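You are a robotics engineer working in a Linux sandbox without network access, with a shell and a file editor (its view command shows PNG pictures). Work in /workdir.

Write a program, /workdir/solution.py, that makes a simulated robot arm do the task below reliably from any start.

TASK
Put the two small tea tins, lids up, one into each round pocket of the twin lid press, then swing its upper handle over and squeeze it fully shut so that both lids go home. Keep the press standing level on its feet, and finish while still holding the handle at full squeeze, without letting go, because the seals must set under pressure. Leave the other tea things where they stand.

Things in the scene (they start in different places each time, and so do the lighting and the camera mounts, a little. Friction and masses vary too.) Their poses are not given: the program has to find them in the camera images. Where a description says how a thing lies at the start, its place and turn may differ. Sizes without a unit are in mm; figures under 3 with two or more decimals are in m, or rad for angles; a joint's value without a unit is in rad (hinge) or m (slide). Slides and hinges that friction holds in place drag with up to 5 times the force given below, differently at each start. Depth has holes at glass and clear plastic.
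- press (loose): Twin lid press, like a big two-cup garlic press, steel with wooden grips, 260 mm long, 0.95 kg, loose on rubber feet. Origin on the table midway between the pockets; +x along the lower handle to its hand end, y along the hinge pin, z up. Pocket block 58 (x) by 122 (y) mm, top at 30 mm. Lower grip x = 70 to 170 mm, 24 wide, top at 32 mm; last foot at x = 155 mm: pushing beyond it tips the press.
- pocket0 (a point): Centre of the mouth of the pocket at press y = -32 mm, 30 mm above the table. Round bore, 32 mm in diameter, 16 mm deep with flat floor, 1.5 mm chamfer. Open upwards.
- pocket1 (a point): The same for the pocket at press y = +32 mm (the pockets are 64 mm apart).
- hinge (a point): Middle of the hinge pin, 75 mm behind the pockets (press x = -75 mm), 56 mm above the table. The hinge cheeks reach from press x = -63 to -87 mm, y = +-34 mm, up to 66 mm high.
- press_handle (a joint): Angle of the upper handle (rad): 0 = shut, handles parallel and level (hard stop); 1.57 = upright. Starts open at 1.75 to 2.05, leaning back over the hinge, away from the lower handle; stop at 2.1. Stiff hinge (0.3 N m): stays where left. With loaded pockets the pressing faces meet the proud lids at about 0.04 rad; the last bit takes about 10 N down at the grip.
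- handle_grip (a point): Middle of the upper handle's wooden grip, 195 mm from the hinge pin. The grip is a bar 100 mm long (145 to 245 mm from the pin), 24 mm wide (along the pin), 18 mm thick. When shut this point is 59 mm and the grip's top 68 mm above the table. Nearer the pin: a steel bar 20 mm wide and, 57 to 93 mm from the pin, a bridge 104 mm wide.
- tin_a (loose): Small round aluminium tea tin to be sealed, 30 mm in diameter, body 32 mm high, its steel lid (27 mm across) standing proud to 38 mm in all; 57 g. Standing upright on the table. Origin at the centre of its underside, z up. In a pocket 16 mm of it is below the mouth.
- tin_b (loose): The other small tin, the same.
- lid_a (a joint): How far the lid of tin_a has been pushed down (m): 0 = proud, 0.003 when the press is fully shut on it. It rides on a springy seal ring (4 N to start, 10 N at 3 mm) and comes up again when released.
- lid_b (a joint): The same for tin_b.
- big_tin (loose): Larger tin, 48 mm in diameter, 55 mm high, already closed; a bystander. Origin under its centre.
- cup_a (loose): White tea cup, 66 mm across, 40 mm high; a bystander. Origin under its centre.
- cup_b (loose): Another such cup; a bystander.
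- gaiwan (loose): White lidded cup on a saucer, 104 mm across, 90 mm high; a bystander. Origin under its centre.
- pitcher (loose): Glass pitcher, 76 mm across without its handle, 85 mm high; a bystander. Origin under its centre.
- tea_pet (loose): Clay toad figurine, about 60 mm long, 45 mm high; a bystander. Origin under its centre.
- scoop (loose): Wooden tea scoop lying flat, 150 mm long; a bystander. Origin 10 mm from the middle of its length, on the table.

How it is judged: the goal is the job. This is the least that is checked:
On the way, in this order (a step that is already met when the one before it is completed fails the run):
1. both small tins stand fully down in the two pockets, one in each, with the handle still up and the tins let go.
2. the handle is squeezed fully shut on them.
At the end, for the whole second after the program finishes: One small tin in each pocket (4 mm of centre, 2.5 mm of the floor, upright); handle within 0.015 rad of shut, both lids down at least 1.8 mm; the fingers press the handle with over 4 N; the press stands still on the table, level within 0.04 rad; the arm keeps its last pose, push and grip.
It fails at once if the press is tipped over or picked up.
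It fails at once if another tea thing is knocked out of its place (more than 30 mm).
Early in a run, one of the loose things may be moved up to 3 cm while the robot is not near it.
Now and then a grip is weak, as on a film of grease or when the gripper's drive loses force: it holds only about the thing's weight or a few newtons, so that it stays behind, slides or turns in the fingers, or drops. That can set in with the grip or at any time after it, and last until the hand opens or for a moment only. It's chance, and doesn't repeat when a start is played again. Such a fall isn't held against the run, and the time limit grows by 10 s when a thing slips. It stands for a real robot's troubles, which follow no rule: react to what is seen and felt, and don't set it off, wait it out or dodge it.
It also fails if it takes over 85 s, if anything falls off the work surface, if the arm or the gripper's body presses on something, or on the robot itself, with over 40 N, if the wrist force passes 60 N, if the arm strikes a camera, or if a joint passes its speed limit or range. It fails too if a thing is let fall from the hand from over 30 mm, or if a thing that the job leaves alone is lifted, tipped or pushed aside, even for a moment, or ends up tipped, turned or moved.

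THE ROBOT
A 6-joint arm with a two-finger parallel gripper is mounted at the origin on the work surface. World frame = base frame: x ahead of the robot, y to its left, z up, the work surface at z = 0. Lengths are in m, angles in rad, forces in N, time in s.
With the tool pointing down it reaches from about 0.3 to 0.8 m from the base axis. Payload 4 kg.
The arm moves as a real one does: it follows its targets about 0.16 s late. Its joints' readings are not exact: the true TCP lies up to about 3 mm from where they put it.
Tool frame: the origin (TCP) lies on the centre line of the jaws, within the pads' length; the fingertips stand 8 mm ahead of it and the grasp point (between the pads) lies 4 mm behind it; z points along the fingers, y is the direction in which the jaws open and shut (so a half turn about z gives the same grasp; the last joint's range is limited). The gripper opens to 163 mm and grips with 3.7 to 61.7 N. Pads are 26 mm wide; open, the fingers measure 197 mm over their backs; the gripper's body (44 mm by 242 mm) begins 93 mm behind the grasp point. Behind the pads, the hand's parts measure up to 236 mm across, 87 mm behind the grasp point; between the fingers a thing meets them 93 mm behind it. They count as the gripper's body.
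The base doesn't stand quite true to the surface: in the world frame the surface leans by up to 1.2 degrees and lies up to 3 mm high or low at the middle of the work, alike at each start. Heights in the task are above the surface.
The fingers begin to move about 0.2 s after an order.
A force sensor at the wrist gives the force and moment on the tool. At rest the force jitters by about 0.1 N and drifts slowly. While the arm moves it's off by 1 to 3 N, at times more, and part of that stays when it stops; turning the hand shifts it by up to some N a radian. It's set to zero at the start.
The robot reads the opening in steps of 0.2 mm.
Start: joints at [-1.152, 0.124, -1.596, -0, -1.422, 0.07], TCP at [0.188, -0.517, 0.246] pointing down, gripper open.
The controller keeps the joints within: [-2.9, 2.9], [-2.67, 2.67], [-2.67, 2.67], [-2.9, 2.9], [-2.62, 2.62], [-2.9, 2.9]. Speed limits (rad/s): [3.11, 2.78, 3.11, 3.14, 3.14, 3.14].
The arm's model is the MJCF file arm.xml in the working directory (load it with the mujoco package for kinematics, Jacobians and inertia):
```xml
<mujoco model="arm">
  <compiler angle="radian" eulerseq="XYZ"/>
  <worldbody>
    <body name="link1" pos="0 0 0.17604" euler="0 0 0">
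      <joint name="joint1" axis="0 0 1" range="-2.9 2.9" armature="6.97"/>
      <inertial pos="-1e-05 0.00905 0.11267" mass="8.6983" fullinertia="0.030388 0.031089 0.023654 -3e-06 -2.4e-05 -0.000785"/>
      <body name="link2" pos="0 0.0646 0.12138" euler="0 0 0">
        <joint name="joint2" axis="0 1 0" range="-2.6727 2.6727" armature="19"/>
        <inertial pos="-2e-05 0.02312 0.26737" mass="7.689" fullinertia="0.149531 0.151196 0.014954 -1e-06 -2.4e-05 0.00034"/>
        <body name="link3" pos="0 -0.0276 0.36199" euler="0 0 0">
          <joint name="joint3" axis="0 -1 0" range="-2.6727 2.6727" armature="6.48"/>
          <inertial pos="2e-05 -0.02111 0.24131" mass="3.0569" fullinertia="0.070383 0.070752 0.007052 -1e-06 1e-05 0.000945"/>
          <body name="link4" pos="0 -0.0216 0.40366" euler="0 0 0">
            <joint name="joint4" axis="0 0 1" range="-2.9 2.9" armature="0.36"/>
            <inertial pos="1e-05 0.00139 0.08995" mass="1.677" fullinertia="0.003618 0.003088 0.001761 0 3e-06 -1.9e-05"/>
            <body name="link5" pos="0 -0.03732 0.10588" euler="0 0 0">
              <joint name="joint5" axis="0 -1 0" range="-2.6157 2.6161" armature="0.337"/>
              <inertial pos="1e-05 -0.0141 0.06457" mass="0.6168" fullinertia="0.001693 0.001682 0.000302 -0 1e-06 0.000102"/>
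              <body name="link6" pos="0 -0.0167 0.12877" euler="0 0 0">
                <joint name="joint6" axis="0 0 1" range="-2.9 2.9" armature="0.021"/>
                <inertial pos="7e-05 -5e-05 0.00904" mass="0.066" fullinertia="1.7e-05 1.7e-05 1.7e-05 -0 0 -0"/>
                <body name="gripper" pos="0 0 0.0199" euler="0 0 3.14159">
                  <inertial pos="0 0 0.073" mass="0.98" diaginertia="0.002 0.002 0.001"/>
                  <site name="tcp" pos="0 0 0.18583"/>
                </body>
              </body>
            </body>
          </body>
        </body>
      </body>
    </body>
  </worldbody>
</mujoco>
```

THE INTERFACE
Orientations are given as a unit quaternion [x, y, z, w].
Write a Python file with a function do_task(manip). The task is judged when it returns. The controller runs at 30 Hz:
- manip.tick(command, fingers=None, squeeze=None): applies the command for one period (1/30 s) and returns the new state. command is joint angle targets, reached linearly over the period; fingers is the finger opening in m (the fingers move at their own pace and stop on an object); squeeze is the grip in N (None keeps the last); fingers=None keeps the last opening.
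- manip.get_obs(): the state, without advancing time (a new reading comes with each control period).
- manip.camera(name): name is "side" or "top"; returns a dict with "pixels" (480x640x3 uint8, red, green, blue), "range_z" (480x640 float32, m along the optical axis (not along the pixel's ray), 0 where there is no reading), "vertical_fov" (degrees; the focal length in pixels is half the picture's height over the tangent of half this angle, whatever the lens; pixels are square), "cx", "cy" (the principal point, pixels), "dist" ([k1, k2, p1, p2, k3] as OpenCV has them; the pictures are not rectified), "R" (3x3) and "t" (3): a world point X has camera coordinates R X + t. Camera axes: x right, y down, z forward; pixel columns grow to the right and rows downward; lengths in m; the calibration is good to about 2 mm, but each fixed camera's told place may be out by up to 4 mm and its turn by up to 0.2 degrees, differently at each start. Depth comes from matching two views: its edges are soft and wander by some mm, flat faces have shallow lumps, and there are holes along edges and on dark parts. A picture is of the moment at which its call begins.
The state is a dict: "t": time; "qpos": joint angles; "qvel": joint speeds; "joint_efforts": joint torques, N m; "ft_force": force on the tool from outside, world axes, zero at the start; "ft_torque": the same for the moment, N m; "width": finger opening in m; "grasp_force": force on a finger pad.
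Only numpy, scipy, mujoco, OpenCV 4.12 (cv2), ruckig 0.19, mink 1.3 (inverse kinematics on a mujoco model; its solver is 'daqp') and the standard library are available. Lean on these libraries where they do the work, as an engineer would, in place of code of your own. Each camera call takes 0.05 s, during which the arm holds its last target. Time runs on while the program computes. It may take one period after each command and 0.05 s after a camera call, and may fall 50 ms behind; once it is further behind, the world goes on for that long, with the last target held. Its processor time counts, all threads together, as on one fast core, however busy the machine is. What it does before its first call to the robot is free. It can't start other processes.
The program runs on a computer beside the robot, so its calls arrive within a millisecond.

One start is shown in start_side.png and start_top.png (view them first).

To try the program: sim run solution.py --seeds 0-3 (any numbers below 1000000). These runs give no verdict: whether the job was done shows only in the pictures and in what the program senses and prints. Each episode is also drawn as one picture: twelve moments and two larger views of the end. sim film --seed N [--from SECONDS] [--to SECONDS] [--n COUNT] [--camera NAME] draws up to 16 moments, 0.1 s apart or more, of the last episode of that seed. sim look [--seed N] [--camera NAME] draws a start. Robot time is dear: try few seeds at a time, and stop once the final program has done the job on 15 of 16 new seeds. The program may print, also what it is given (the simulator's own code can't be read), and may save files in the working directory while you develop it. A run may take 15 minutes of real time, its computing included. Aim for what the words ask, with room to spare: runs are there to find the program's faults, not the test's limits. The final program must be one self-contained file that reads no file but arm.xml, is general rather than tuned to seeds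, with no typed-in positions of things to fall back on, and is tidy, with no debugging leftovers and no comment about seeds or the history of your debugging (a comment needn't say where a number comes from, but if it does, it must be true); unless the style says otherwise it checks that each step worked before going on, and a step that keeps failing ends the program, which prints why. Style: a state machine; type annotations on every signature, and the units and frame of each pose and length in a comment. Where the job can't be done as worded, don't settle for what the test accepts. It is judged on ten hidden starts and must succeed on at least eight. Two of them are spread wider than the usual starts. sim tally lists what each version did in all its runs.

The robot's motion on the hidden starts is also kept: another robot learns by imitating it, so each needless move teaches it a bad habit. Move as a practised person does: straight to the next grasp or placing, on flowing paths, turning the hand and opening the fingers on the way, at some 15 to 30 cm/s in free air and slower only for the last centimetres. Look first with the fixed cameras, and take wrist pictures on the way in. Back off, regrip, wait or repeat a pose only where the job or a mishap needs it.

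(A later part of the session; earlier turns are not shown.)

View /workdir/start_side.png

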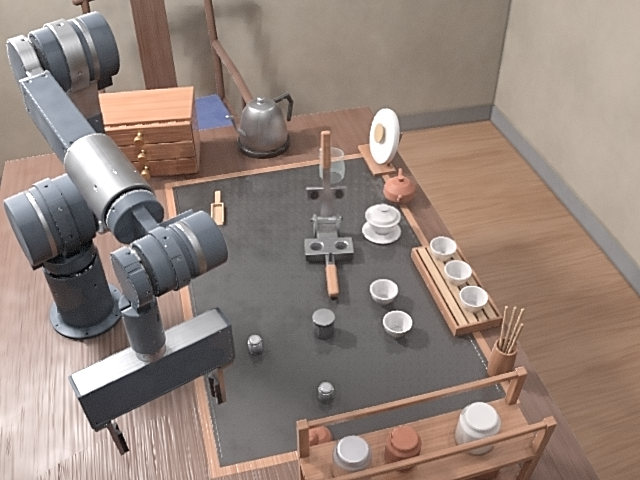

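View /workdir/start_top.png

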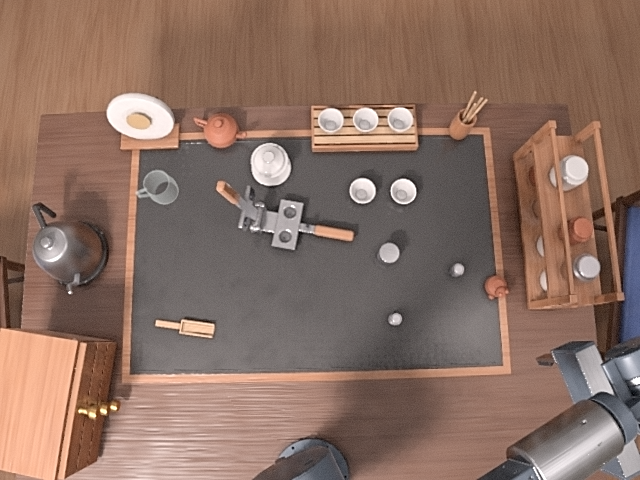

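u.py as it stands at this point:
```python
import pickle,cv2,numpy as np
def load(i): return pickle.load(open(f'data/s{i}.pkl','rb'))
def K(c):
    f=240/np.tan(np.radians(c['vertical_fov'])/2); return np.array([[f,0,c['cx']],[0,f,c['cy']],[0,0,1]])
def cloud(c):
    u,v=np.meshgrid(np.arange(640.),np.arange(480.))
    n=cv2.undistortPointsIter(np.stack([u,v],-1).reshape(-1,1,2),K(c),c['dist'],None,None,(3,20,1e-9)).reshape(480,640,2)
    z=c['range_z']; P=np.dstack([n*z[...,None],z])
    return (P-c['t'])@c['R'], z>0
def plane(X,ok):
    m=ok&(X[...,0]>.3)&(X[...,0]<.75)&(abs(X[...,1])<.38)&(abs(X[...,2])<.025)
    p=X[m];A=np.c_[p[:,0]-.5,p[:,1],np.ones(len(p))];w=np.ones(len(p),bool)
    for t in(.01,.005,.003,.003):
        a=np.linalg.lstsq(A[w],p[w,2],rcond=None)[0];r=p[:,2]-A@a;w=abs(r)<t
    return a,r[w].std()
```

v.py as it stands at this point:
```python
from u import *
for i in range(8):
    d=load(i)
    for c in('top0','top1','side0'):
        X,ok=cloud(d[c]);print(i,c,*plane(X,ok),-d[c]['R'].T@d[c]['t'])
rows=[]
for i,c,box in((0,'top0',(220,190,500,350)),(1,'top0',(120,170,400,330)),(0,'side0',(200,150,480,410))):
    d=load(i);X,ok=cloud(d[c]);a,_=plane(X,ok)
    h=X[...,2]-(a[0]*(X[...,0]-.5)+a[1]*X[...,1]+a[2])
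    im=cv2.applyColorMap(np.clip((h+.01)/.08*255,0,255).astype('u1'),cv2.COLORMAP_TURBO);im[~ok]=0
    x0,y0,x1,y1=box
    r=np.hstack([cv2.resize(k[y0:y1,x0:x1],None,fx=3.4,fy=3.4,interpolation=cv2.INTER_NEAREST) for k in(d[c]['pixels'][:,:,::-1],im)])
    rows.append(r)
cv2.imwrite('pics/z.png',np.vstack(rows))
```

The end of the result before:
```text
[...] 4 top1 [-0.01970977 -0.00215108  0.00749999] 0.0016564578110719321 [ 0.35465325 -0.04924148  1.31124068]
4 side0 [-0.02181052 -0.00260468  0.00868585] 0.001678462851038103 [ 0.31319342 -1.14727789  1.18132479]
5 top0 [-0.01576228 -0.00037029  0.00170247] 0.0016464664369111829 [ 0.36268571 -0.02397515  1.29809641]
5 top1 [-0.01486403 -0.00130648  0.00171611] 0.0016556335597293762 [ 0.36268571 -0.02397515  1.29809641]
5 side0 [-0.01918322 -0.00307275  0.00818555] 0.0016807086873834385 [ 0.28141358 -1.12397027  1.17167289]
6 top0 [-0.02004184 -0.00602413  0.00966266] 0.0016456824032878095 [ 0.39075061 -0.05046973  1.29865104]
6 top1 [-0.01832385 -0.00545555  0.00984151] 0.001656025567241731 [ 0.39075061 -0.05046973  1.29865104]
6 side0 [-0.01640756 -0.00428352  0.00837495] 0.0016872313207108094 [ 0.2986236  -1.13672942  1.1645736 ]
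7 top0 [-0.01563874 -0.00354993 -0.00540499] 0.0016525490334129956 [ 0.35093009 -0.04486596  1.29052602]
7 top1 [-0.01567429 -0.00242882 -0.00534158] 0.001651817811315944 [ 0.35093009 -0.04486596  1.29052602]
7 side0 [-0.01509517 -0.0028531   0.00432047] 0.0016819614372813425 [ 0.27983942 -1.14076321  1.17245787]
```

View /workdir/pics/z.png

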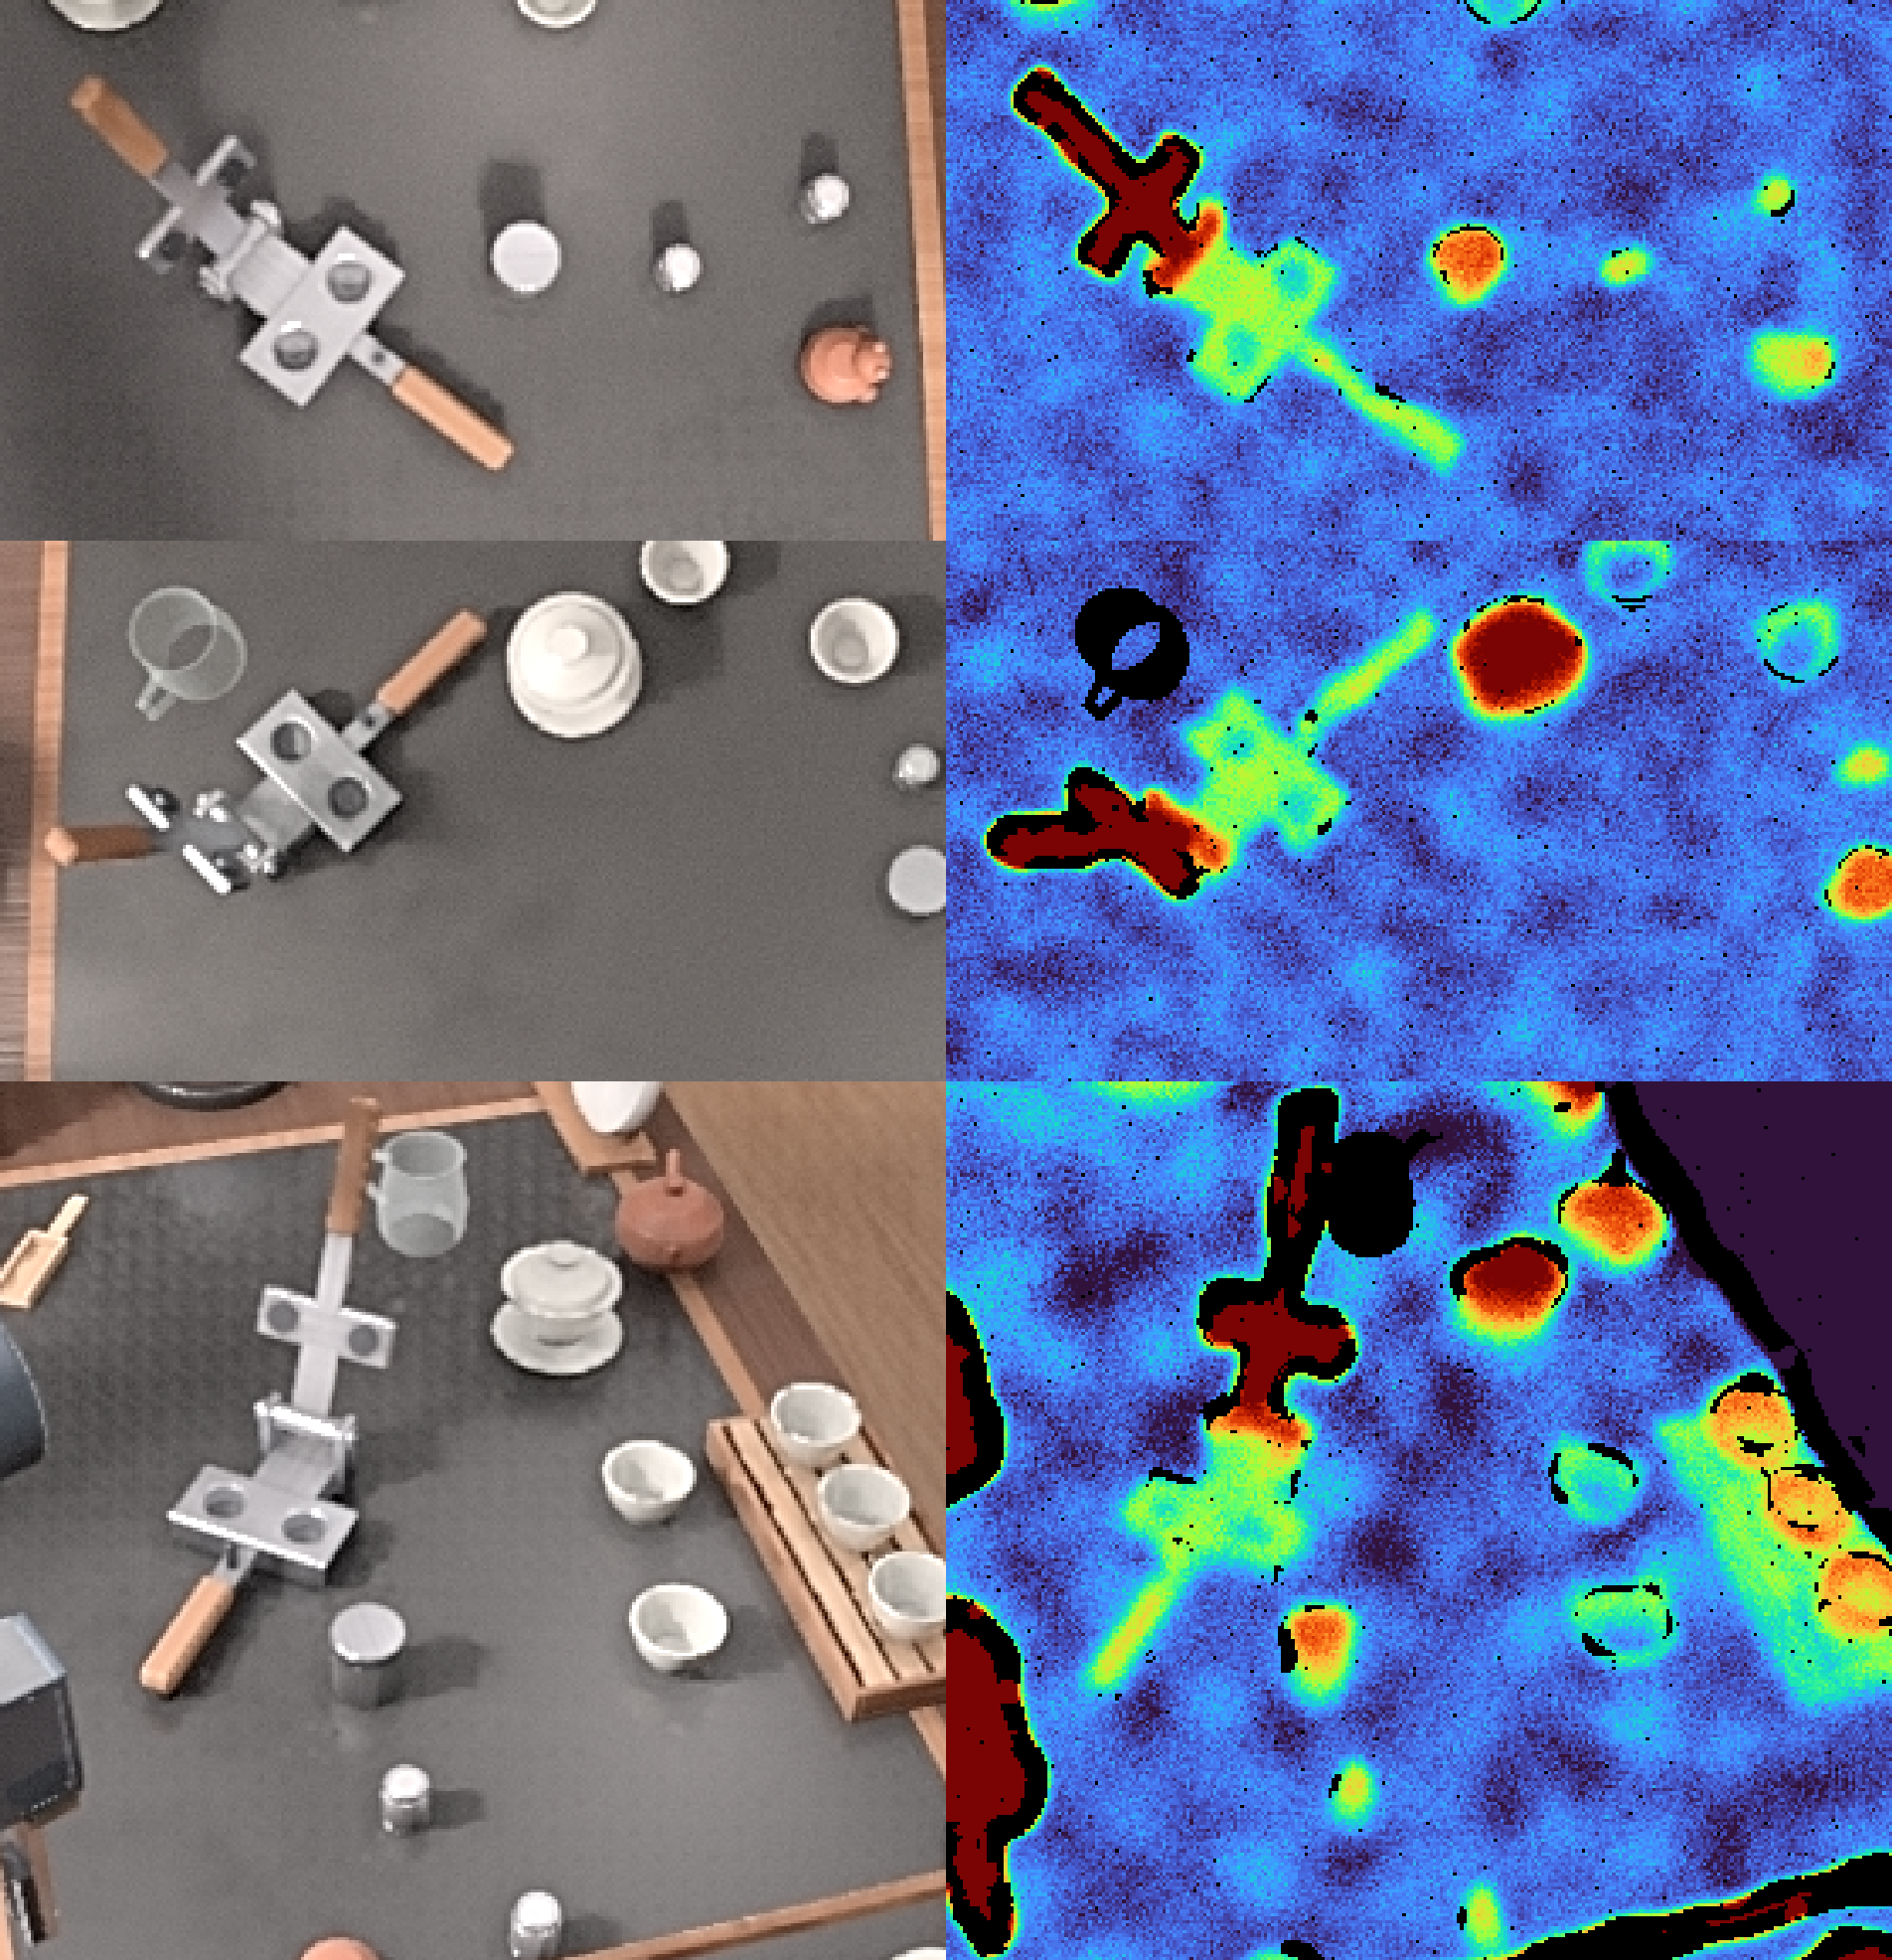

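```bash
cd /workdir; cat >> u.py <<'E'
def proj(c,P):
    return cv2.projectPoints(np.asarray(P,float).reshape(-1,3),cv2.Rodrigues(c['R'])[0],c['t'],K(c),c['dist'])[0].reshape(-1,2)
def crop(c,u,v,r,s):
    M=np.array([[s,0,-(u-r)*s],[0,s,-(v-r)*s]],float)
    return cv2.warpAffine(c['pixels'][:,:,::-1],M,(int(2*r*s),int(2*r*s)),flags=cv2.INTER_CUBIC)
E
cat > v.py <<'E'
from u import *
D=[load(i) for i in range(8)]
r1=np.hstack([crop(D[0]['side0'],145,375,100,4.5),crop(D[5]['top0'],570,400,100,4.5)])
T=[(0,420,269),(0,464,248),(1,391,236),(1,446,264),(2,426,226),(5,402,334),(4,431,269),(6,428,303),(7,452,303)]
r2=np.hstack([crop(D[i]['top0'],u,v,12.5,8) for i,u,v in T])
T=[(0,320,362),(0,359,400),(1,353,332),(1,339,386),(2,373,354),(5,250,368),(4,344,363),(6,291,378),(7,279,369)]
r3=np.hstack([crop(D[i]['side0'],u,v,12.5,8) for i,u,v in T])
r4=np.hstack([crop(D[0]['top0'],315,283,37.5,6),crop(D[0]['side0'],278,275,37.5,6),crop(D[5]['top0'],236,233,37.5,6),crop(D[5]['side0'],310,225,37.5,6)])
cv2.imwrite('pics/z.png',np.vstack([r1,r2,r3,r4]))
E
python v.py
```

View /workdir/pics/z.png

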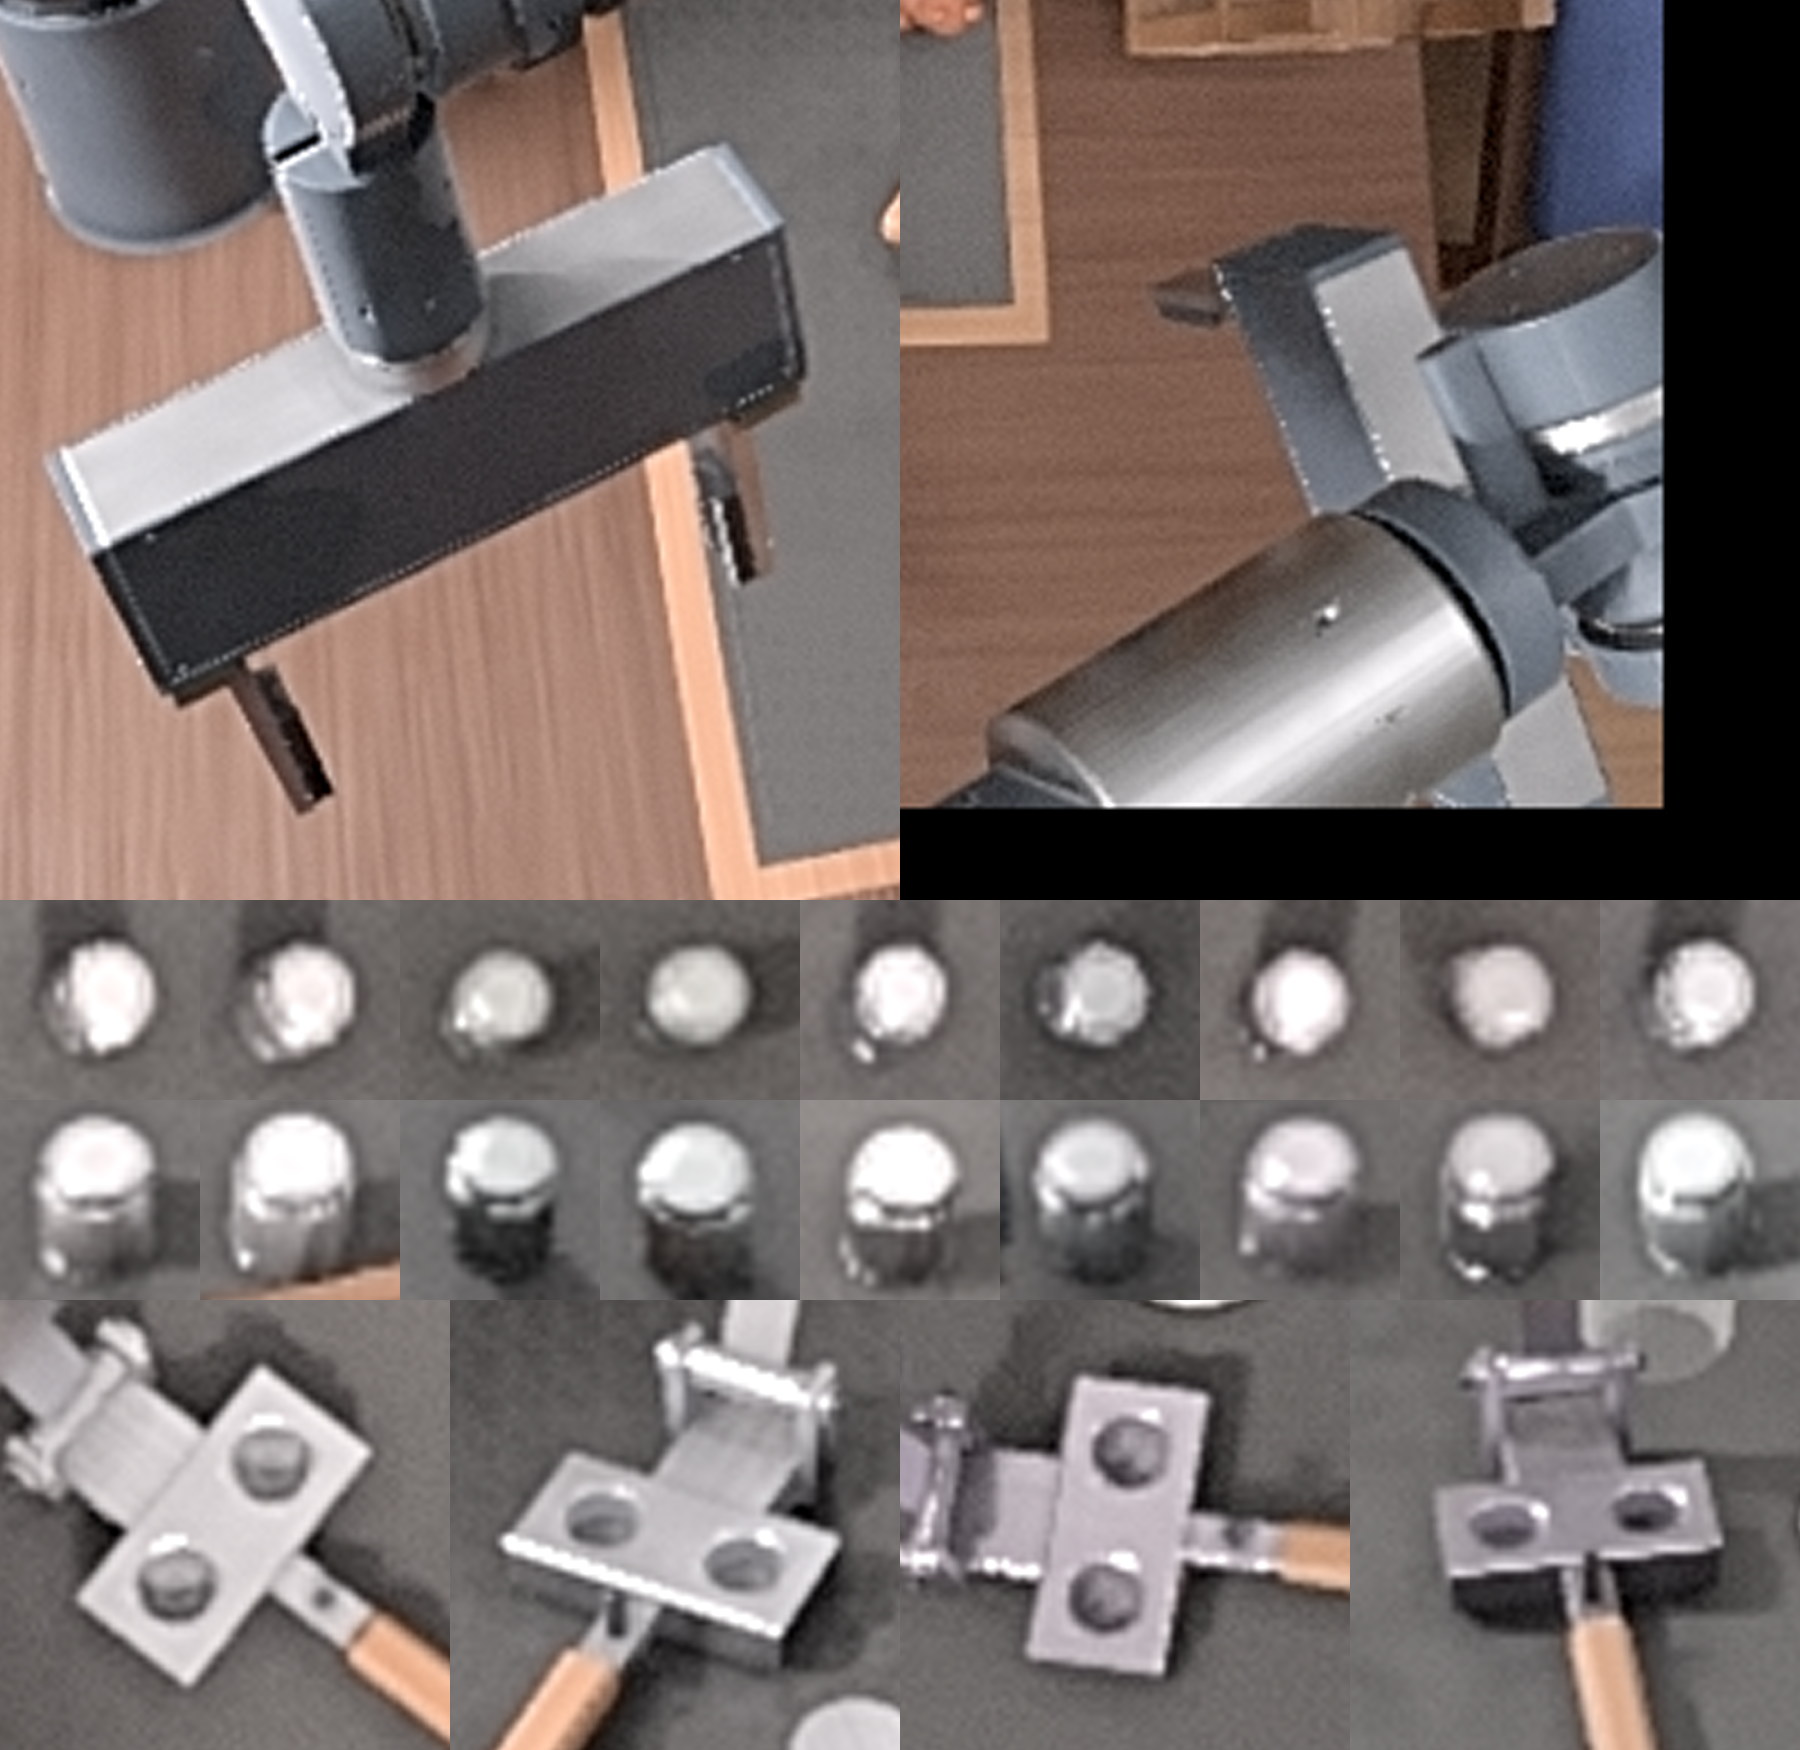

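```bash
cd /workdir; cat > p1.py <<'E'
from __future__ import annotations
from dataclasses import dataclass
import cv2, numpy as np
from scipy.spatial.transform import Rotation
Array=np.ndarray
cv2.setNumThreads(1)
def frame(xyz,yaw=0.0):
    T=np.eye(4);T[:3,:3]=Rotation.from_rotvec([0,0,yaw]).as_matrix();T[:3,3]=xyz;return T
class View:
    def __init__(self,shot,table=np.eye(4)):
        f=240/np.tan(np.radians(shot['vertical_fov'])/2)
        self.K=np.array([[f,0,shot['cx']],[0,f,shot['cy']],[0,0,1]]);self.dist=np.asarray(shot['dist'])
        self.R=shot['R']@table[:3,:3];self.t=shot['R']@table[:3,3]+shot['t'];self.eye=-self.R.T@self.t
        self.rgb=shot['pixels'];self.depth=shot['range_z']
        self.gray=cv2.cvtColor(self.rgb,cv2.COLOR_RGB2GRAY).astype(np.float32)
    def rectify(self,img,T,lo,step,size,interp=cv2.INTER_CUBIC):
        o=T[:3,3]+T[:3,:2]@lo
        H=np.c_[self.R@T[:3,:2]*step,self.R@o+self.t]
        mx,my=cv2.initUndistortRectifyMap(self.K,self.dist,np.linalg.inv(H),np.eye(3),size,cv2.CV_32FC1)
        return cv2.remap(img,mx,my,interp)
    def cloud(self,stride=2):
        v,u=np.mgrid[0:480:stride,0:640:stride];z=self.depth[v,u];ok=z>0
        n=cv2.undistortPoints(np.c_[u[ok],v[ok]].astype(np.float32)[:,None],self.K,self.dist)[:,0]
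        return (np.c_[n,np.ones(len(n))]*z[ok,None]-self.t)@self.R
E
cat > v.py <<'E'
from u import *
from p1 import *
import time
rows=[]
for i in range(8):
    d=load(i);t=time.time();v=View(d['top0']);P=v.cloud(1);print(time.time()-t)
    X,ok=cloud(d['top0']);a,_=plane(X,ok)
    h=P[:,2]-(a[0]*(P[:,0]-.5)+a[1]*P[:,1]+a[2])
    ij=np.round((P[:,:2]-[.2,-.55])/.004).astype(int);m=(ij>=0).all(1)&(ij<[175,275]).all(1)
    H=np.full((175,275),-1.);np.maximum.at(H,tuple(ij[m].T),h[m])
    im=cv2.applyColorMap(np.clip((H+.01)/.12*255,0,255).astype('u1'),cv2.COLORMAP_TURBO);im[H<-.5]=0
    rows.append(cv2.resize(im[::-1,::-1],None,fx=2.3,fy=2.3,interpolation=0))
cv2.imwrite('pics/z.png',np.vstack([np.hstack((rows+rows)[k:k+3]) for k in(0,3,6)]))
E
python v.py
```

View /workdir/pics/z.png

```text
0.06099200248718262
0.051569461822509766
0.03740549087524414
0.03244495391845703
0.032552242279052734
0.0341496467590332
0.031792402267456055
0.03339552879333496
```

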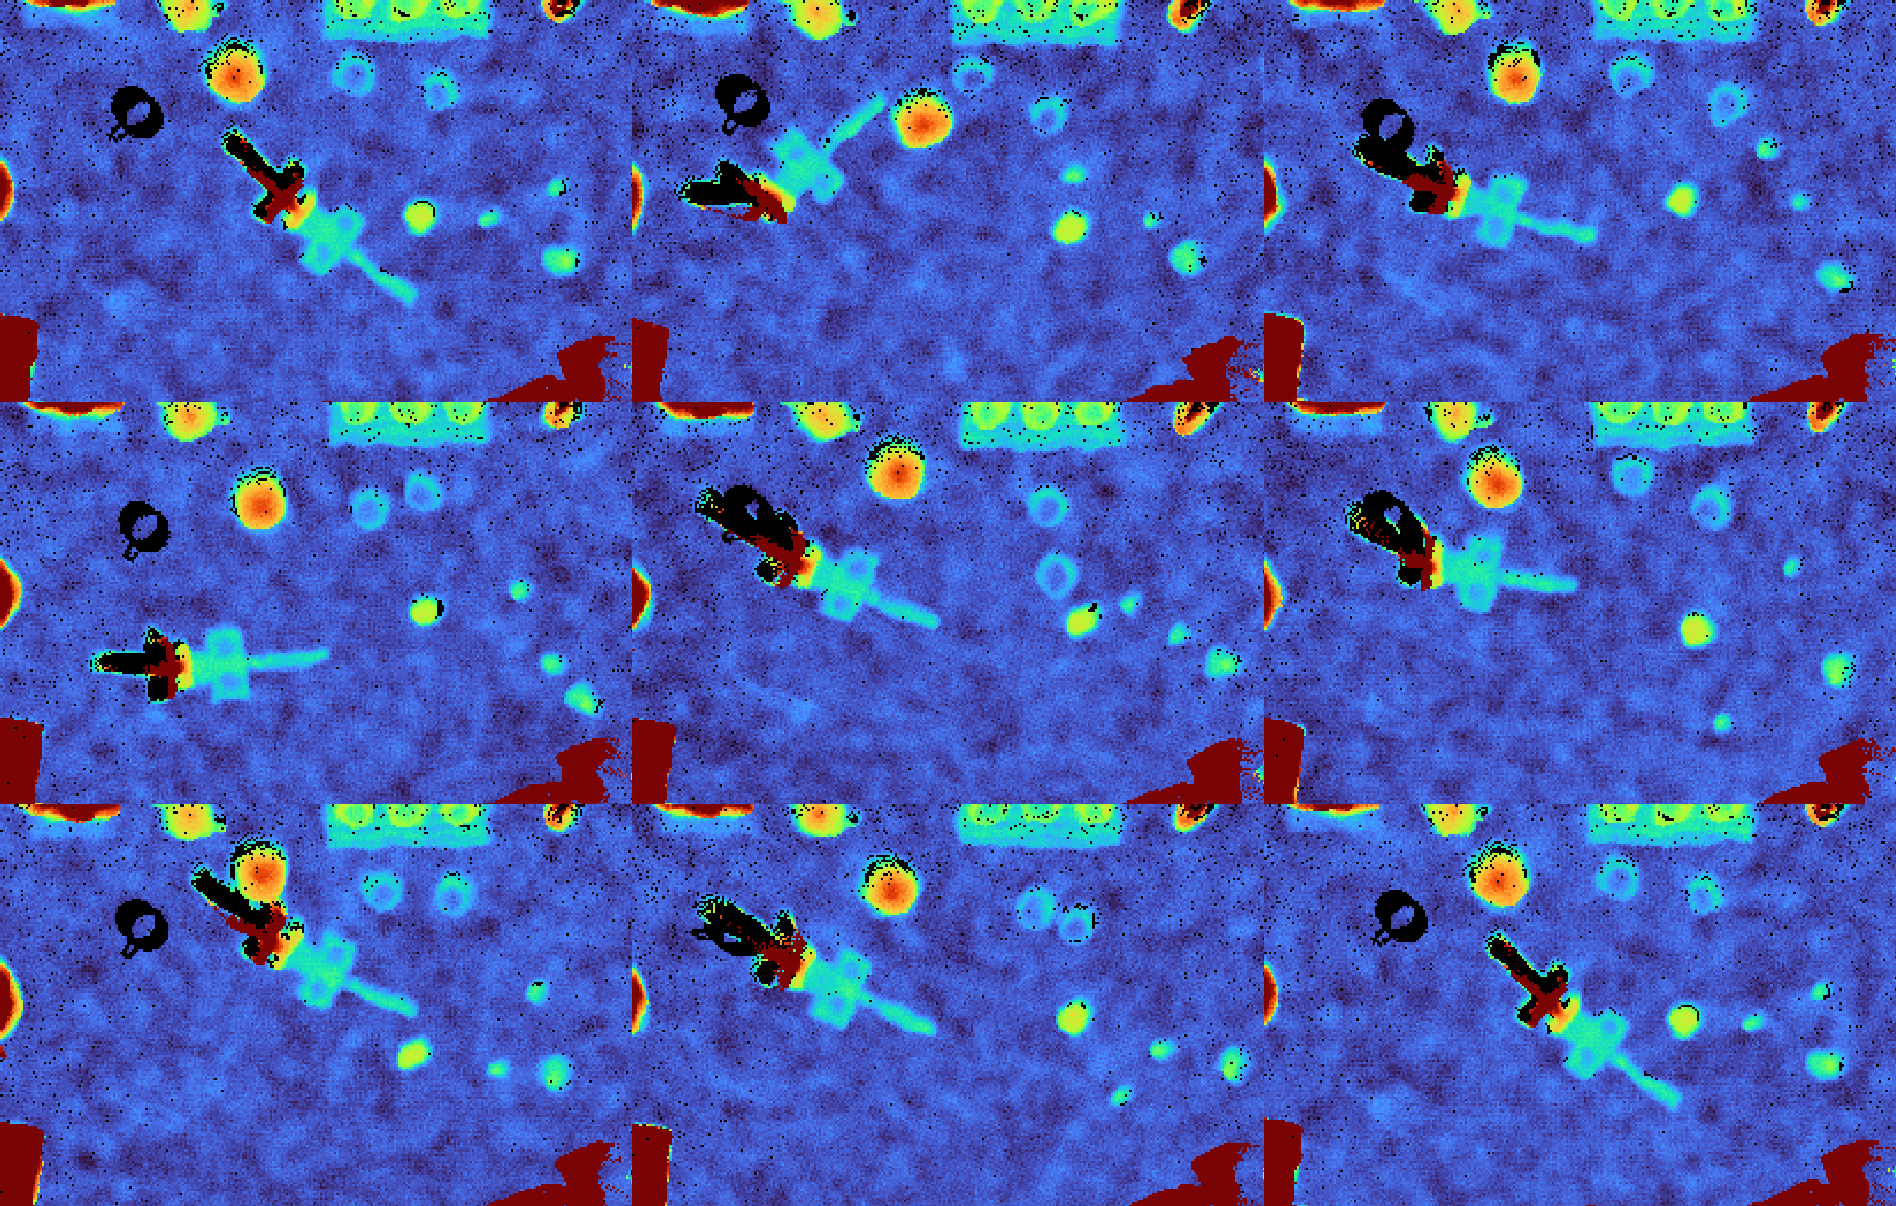

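```bash
cd /workdir; cat > p1.py <<'E'
from __future__ import annotations
from dataclasses import dataclass
import cv2, numpy as np
from scipy.spatial.transform import Rotation
Array=np.ndarray
cv2.setNumThreads(1)
BLOCK_TOP=.030; TIN_HEIGHT=.038
MAP_LO=np.array([.22,-.50]);MAP_STEP=.003;MAP_SIZE=(214,334)
def frame(xyz,yaw=0.0):
    c,s=np.cos(yaw),np.sin(yaw)
    return np.array([[c,-s,0,xyz[0]],[s,c,0,xyz[1]],[0,0,1,xyz[2]],[0,0,0,1.]])
class View:
    def __init__(self,shot,table=np.eye(4)):
        f=240/np.tan(np.radians(shot['vertical_fov'])/2)
        self.K=np.array([[f,0,shot['cx']],[0,f,shot['cy']],[0,0,1]]);self.dist=np.asarray(shot['dist'])
        self.R=shot['R']@table[:3,:3];self.t=shot['R']@table[:3,3]+shot['t'];self.eye=-self.R.T@self.t
        self.rgb=shot['pixels'];self.depth=shot['range_z']
        self.gray=cv2.cvtColor(self.rgb,cv2.COLOR_RGB2GRAY).astype(np.float32)
    def rectify(self,img,T,lo,step,size,interp=cv2.INTER_CUBIC):
        o=T[:3,3]+T[:3,:2]@lo
        H=np.c_[self.R@T[:3,:2]*step,self.R@o+self.t]
        mx,my=cv2.initUndistortRectifyMap(self.K,self.dist,np.linalg.inv(H),np.eye(3),size,cv2.CV_32FC1)
        return cv2.remap(img,mx,my,interp)
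    def relief(self,z):
        d=self.rectify(self.depth,frame([0,0,z]),MAP_LO,MAP_STEP,MAP_SIZE,cv2.INTER_NEAREST)
        v,u=np.indices(d.shape)
        rays=np.dstack([MAP_LO[0]+u*MAP_STEP,MAP_LO[1]+v*MAP_STEP,np.full(d.shape,z)])-self.eye
        return self.eye+rays*(np.where(d>0,d,np.nan)/(rays@self.R[2]))[...,None]
def fit_plane(P):
    p=P[::3,::3].reshape(-1,3);p=p[np.abs(p[:,2])<.03]
    A=np.c_[p[:,0]-.5,p[:,1],np.ones(len(p))];w=np.ones(len(p),bool)
    for t in(.012,.007,.005,.005):
        a=np.linalg.lstsq(A[w],p[w,2],rcond=None)[0];w=abs(p[:,2]-A@a)<t
    return a
def heights(view,z):
    P=view.relief(z);a=fit_plane(P)
    return (P[...,2]-a[0]*(P[...,0]-.5)-a[1]*P[...,1]-a[2]).astype(np.float32)
def coarse_press(h):
    h=np.nan_to_num(h,nan=0.03)
    raised=np.exp(-((h-.027)/.012)**2)-np.exp(-(h/.008)**2)
    raised=cv2.resize(raised,None,fx=.5,fy=.5,interpolation=cv2.INTER_AREA)
    n=30;g=np.arange(-n,n+1)*2*MAP_STEP;X,Y=np.meshgrid(g,g)
    best=(-1e9,)
    for yaw in np.radians(np.arange(0,360,5)):
        x=X*np.cos(yaw)+Y*np.sin(yaw);y=np.abs(-X*np.sin(yaw)+Y*np.cos(yaw))
        def body(m): return ((abs(x)<.029+m)&(y<.061+m))|((x>0)&(x<.17+m)&(y<.012+m))|((x<0)&(x>-.055)&(y<.027+m))
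        inside=body(0);out=body(.02)&~body(.006)&(x>-.055)
        k=(inside/inside.sum()-out/out.sum()).astype(np.float32)
        s=cv2.filter2D(raised,-1,k,borderType=cv2.BORDER_CONSTANT)
        _,mx,_,loc=cv2.minMaxLoc(s)
        if mx>best[0]: best=(mx,MAP_LO+(2*np.array(loc)+.5)*MAP_STEP,yaw)
    return best
def segs(L,step=.003):
    P=[];N=[]
    for a,b,n in L:
        k=max(2,int(np.hypot(*np.subtract(b,a))/step));P.append(np.linspace(a,b,k));N.append(np.tile(n,(k,1)))
    return np.vstack(P),np.vstack(N).astype(float)
BLOCK=segs([((-.024,s*.061),(.024,s*.061),(0,s)) for s in(-1,1)]+[((.029,s*.017),(.029,s*.056),(1,0)) for s in(-1,1)]+[((-.029,s*.034),(-.029,s*.056),(-1,0)) for s in(-1,1)])
a=np.linspace(0,2*np.pi,24,endpoint=False);RING=np.c_[np.cos(a),np.sin(a)]
LID=(RING*.0135,RING)
def fit_outline(view,T,outline,reach,turns=(0.,),dbg=None):
    P,N=outline;step=.001
    lo=P.min(0)-reach-.012;size=tuple(np.ceil((P.max(0)+reach+.012-lo)/step).astype(int))
    patch=view.rectify(view.gray,T,lo,step,size)
    patch=cv2.GaussianBlur(patch,(0,0),1.0)
    half=int((1.5*reach+.008)/.0005);s=np.arange(-half,half+1)*.0005
    uv=((P[:,None]+s[None,:,None]*N[:,None]-lo)/step).astype(np.float32)
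    prof=cv2.remap(patch,uv[...,0],uv[...,1],cv2.INTER_CUBIC,borderMode=cv2.BORDER_REPLICATE)
    g=-np.gradient(prof,axis=1)*2
    A=np.c_[N,P[:,0]*N[:,1]-P[:,1]*N[:,0]]
    d=np.arange(-reach,reach+1e-9,.001)
    C=np.stack(np.meshgrid(d,d,turns),-1).reshape(-1,3)
    rows=np.arange(len(P))
    idx=np.clip(np.rint(C@A.T/.0005).astype(int)+half,0,2*half)
    sc=np.tanh(g/12)[rows,idx].mean(1);k=sc.argmax()
    win=np.clip(idx[k][:,None]+np.arange(-6,7),1,2*half-1)
    j=win[rows,g[rows[:,None],win].argmax(1)]
    l,m,r=g[rows,j-1],g[rows,j],g[rows,j+1]
    ok=(m>=l)&(m>=r)&(m>3)
    off=s[j]+.0005*np.clip(.5*(l-r)/np.minimum(l-2*m+r,-1e-6),-1,1)
    B=np.c_[A,np.ones(len(P))];x=np.r_[C[k],0];w0=ok*np.clip(m/10,0,1)
    prior=np.diag([1e-3,1e-3,1e-6,.3])
    for _ in range(5):
        e=off-B@x;w=w0/(1+(e/.0007)**2)
        x=np.linalg.solve(B.T@(w[:,None]*B)+prior,B.T@(w*off))
    if dbg is not None:
        im=cv2.cvtColor(np.clip(cv2.resize(patch,None,fx=3,fy=3),0,255).astype('u1'),cv2.COLOR_GRAY2BGR)
        for p,o,ww in zip(P+N*(B@x)[:,None],P+N*off[:,None],w):
            cv2.circle(im,tuple(((p-lo)/step*3+1).round().astype(int)),1,(0,255,0),-1)
            if ww<.3:cv2.circle(im,tuple(((o-lo)/step*3+1).round().astype(int)),1,(0,0,255),-1)
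        dbg.append(im)
    return x,sc[k],w.mean(),np.sqrt((w*e*e).sum()/w.sum())
def coarse_tins(view,h):
    rgb=view.rectify(view.rgb,frame([0,0,TIN_HEIGHT]),MAP_LO,MAP_STEP,MAP_SIZE,cv2.INTER_LINEAR).astype(np.float32)
    white=rgb.min(2)
    g=np.arange(-9,10)*MAP_STEP;r=np.hypot(*np.meshgrid(g,g))
    disc=(r<.011).astype(np.float32);disc/=disc.sum()
    ring=((r>.019)&(r<.025)).astype(np.uint8)
    inner=cv2.filter2D(white,-1,disc)
    score=inner-cv2.filter2D(white,-1,ring/ring.sum())
    hh=np.nan_to_num(h,nan=.02)
    top=cv2.filter2D(hh,-1,disc);around=cv2.filter2D(hh,-1,ring/ring.sum())
    tint=cv2.filter2D(rgb.max(2)-white,-1,disc)/np.maximum(inner,1)
    pk=(score==cv2.dilate(score,np.ones((9,9))))&(score>15)&(top>.01)
    return [(MAP_LO+np.array([u,v])*MAP_STEP,score[v,u],top[v,u],around[v,u],tint[v,u]) for v,u in zip(*np.nonzero(pk))]
def table_frame(shots):
    a=np.mean([fit_plane(View(s).relief(0)) for s in shots],0)
    T=np.eye(4);T[:3,:3]=Rotation.from_rotvec([a[1],-a[0],0]).as_matrix();T[2,3]=-.5*a[0];return T
E
cat > v.py <<'E'
from u import *
from p1 import *
import time
np.set_printoptions(precision=4,suppress=True,linewidth=150)
dbg=[];dt=[]
for i in range(8):
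    d=load(i);t=time.time();W=table_frame([d['top0'],d['side0']]);v=View(d['top0'],W);h=heights(v,.03)
    t1=time.time();b=coarse_press(h);print(i,b,t1-t,time.time()-t1)
    for c in('top0','top1','side0','side1'):
        vv=View(d[c],W);T=frame([*b[1],.03],b[2]);t=time.time()
        r=fit_outline(vv,T,BLOCK,.016,np.linspace(-.06,.06,5));T=T@frame([*r[0][:2],0],r[0][2]);t=time.time()-t
        r=fit_outline(vv,T,BLOCK,.003,(0,),dbg if c[-1]=='0' else None);T=T@frame([*r[0][:2],0],r[0][2])
        print('  ',c,T[:2,3],round(np.arctan2(T[1,0],T[0,0]),4),r[0][3:],np.array(r[1:]),round(t,3))
    for p,*s in coarse_tins(v,heights(v,.038)):
        if s[1]-s[2]<.008: continue
        print('  tin',p,np.array(s))
        if s[1]<.045 and s[3]<.3:
          for c in('top0','top1','side0'):
            r=fit_outline(View(d[c],W),frame([*p,.038]),LID,.005 if c[0]=='t' else .015,dbg=dt if c=='top0' else None);print('       ',c,p+r[0][:2],r[0][3:],np.array(r[1:]))
dbg=[cv2.resize(k,(230,400)) for k in dbg]
im=np.vstack([np.hstack(dbg[:8]),np.hstack(dbg[8:]),cv2.resize(np.hstack([cv2.resize(k,(150,150)) for k in dt]),(1840,115))])
cv2.imwrite('pics/z.png',im)
E
python v.py
```

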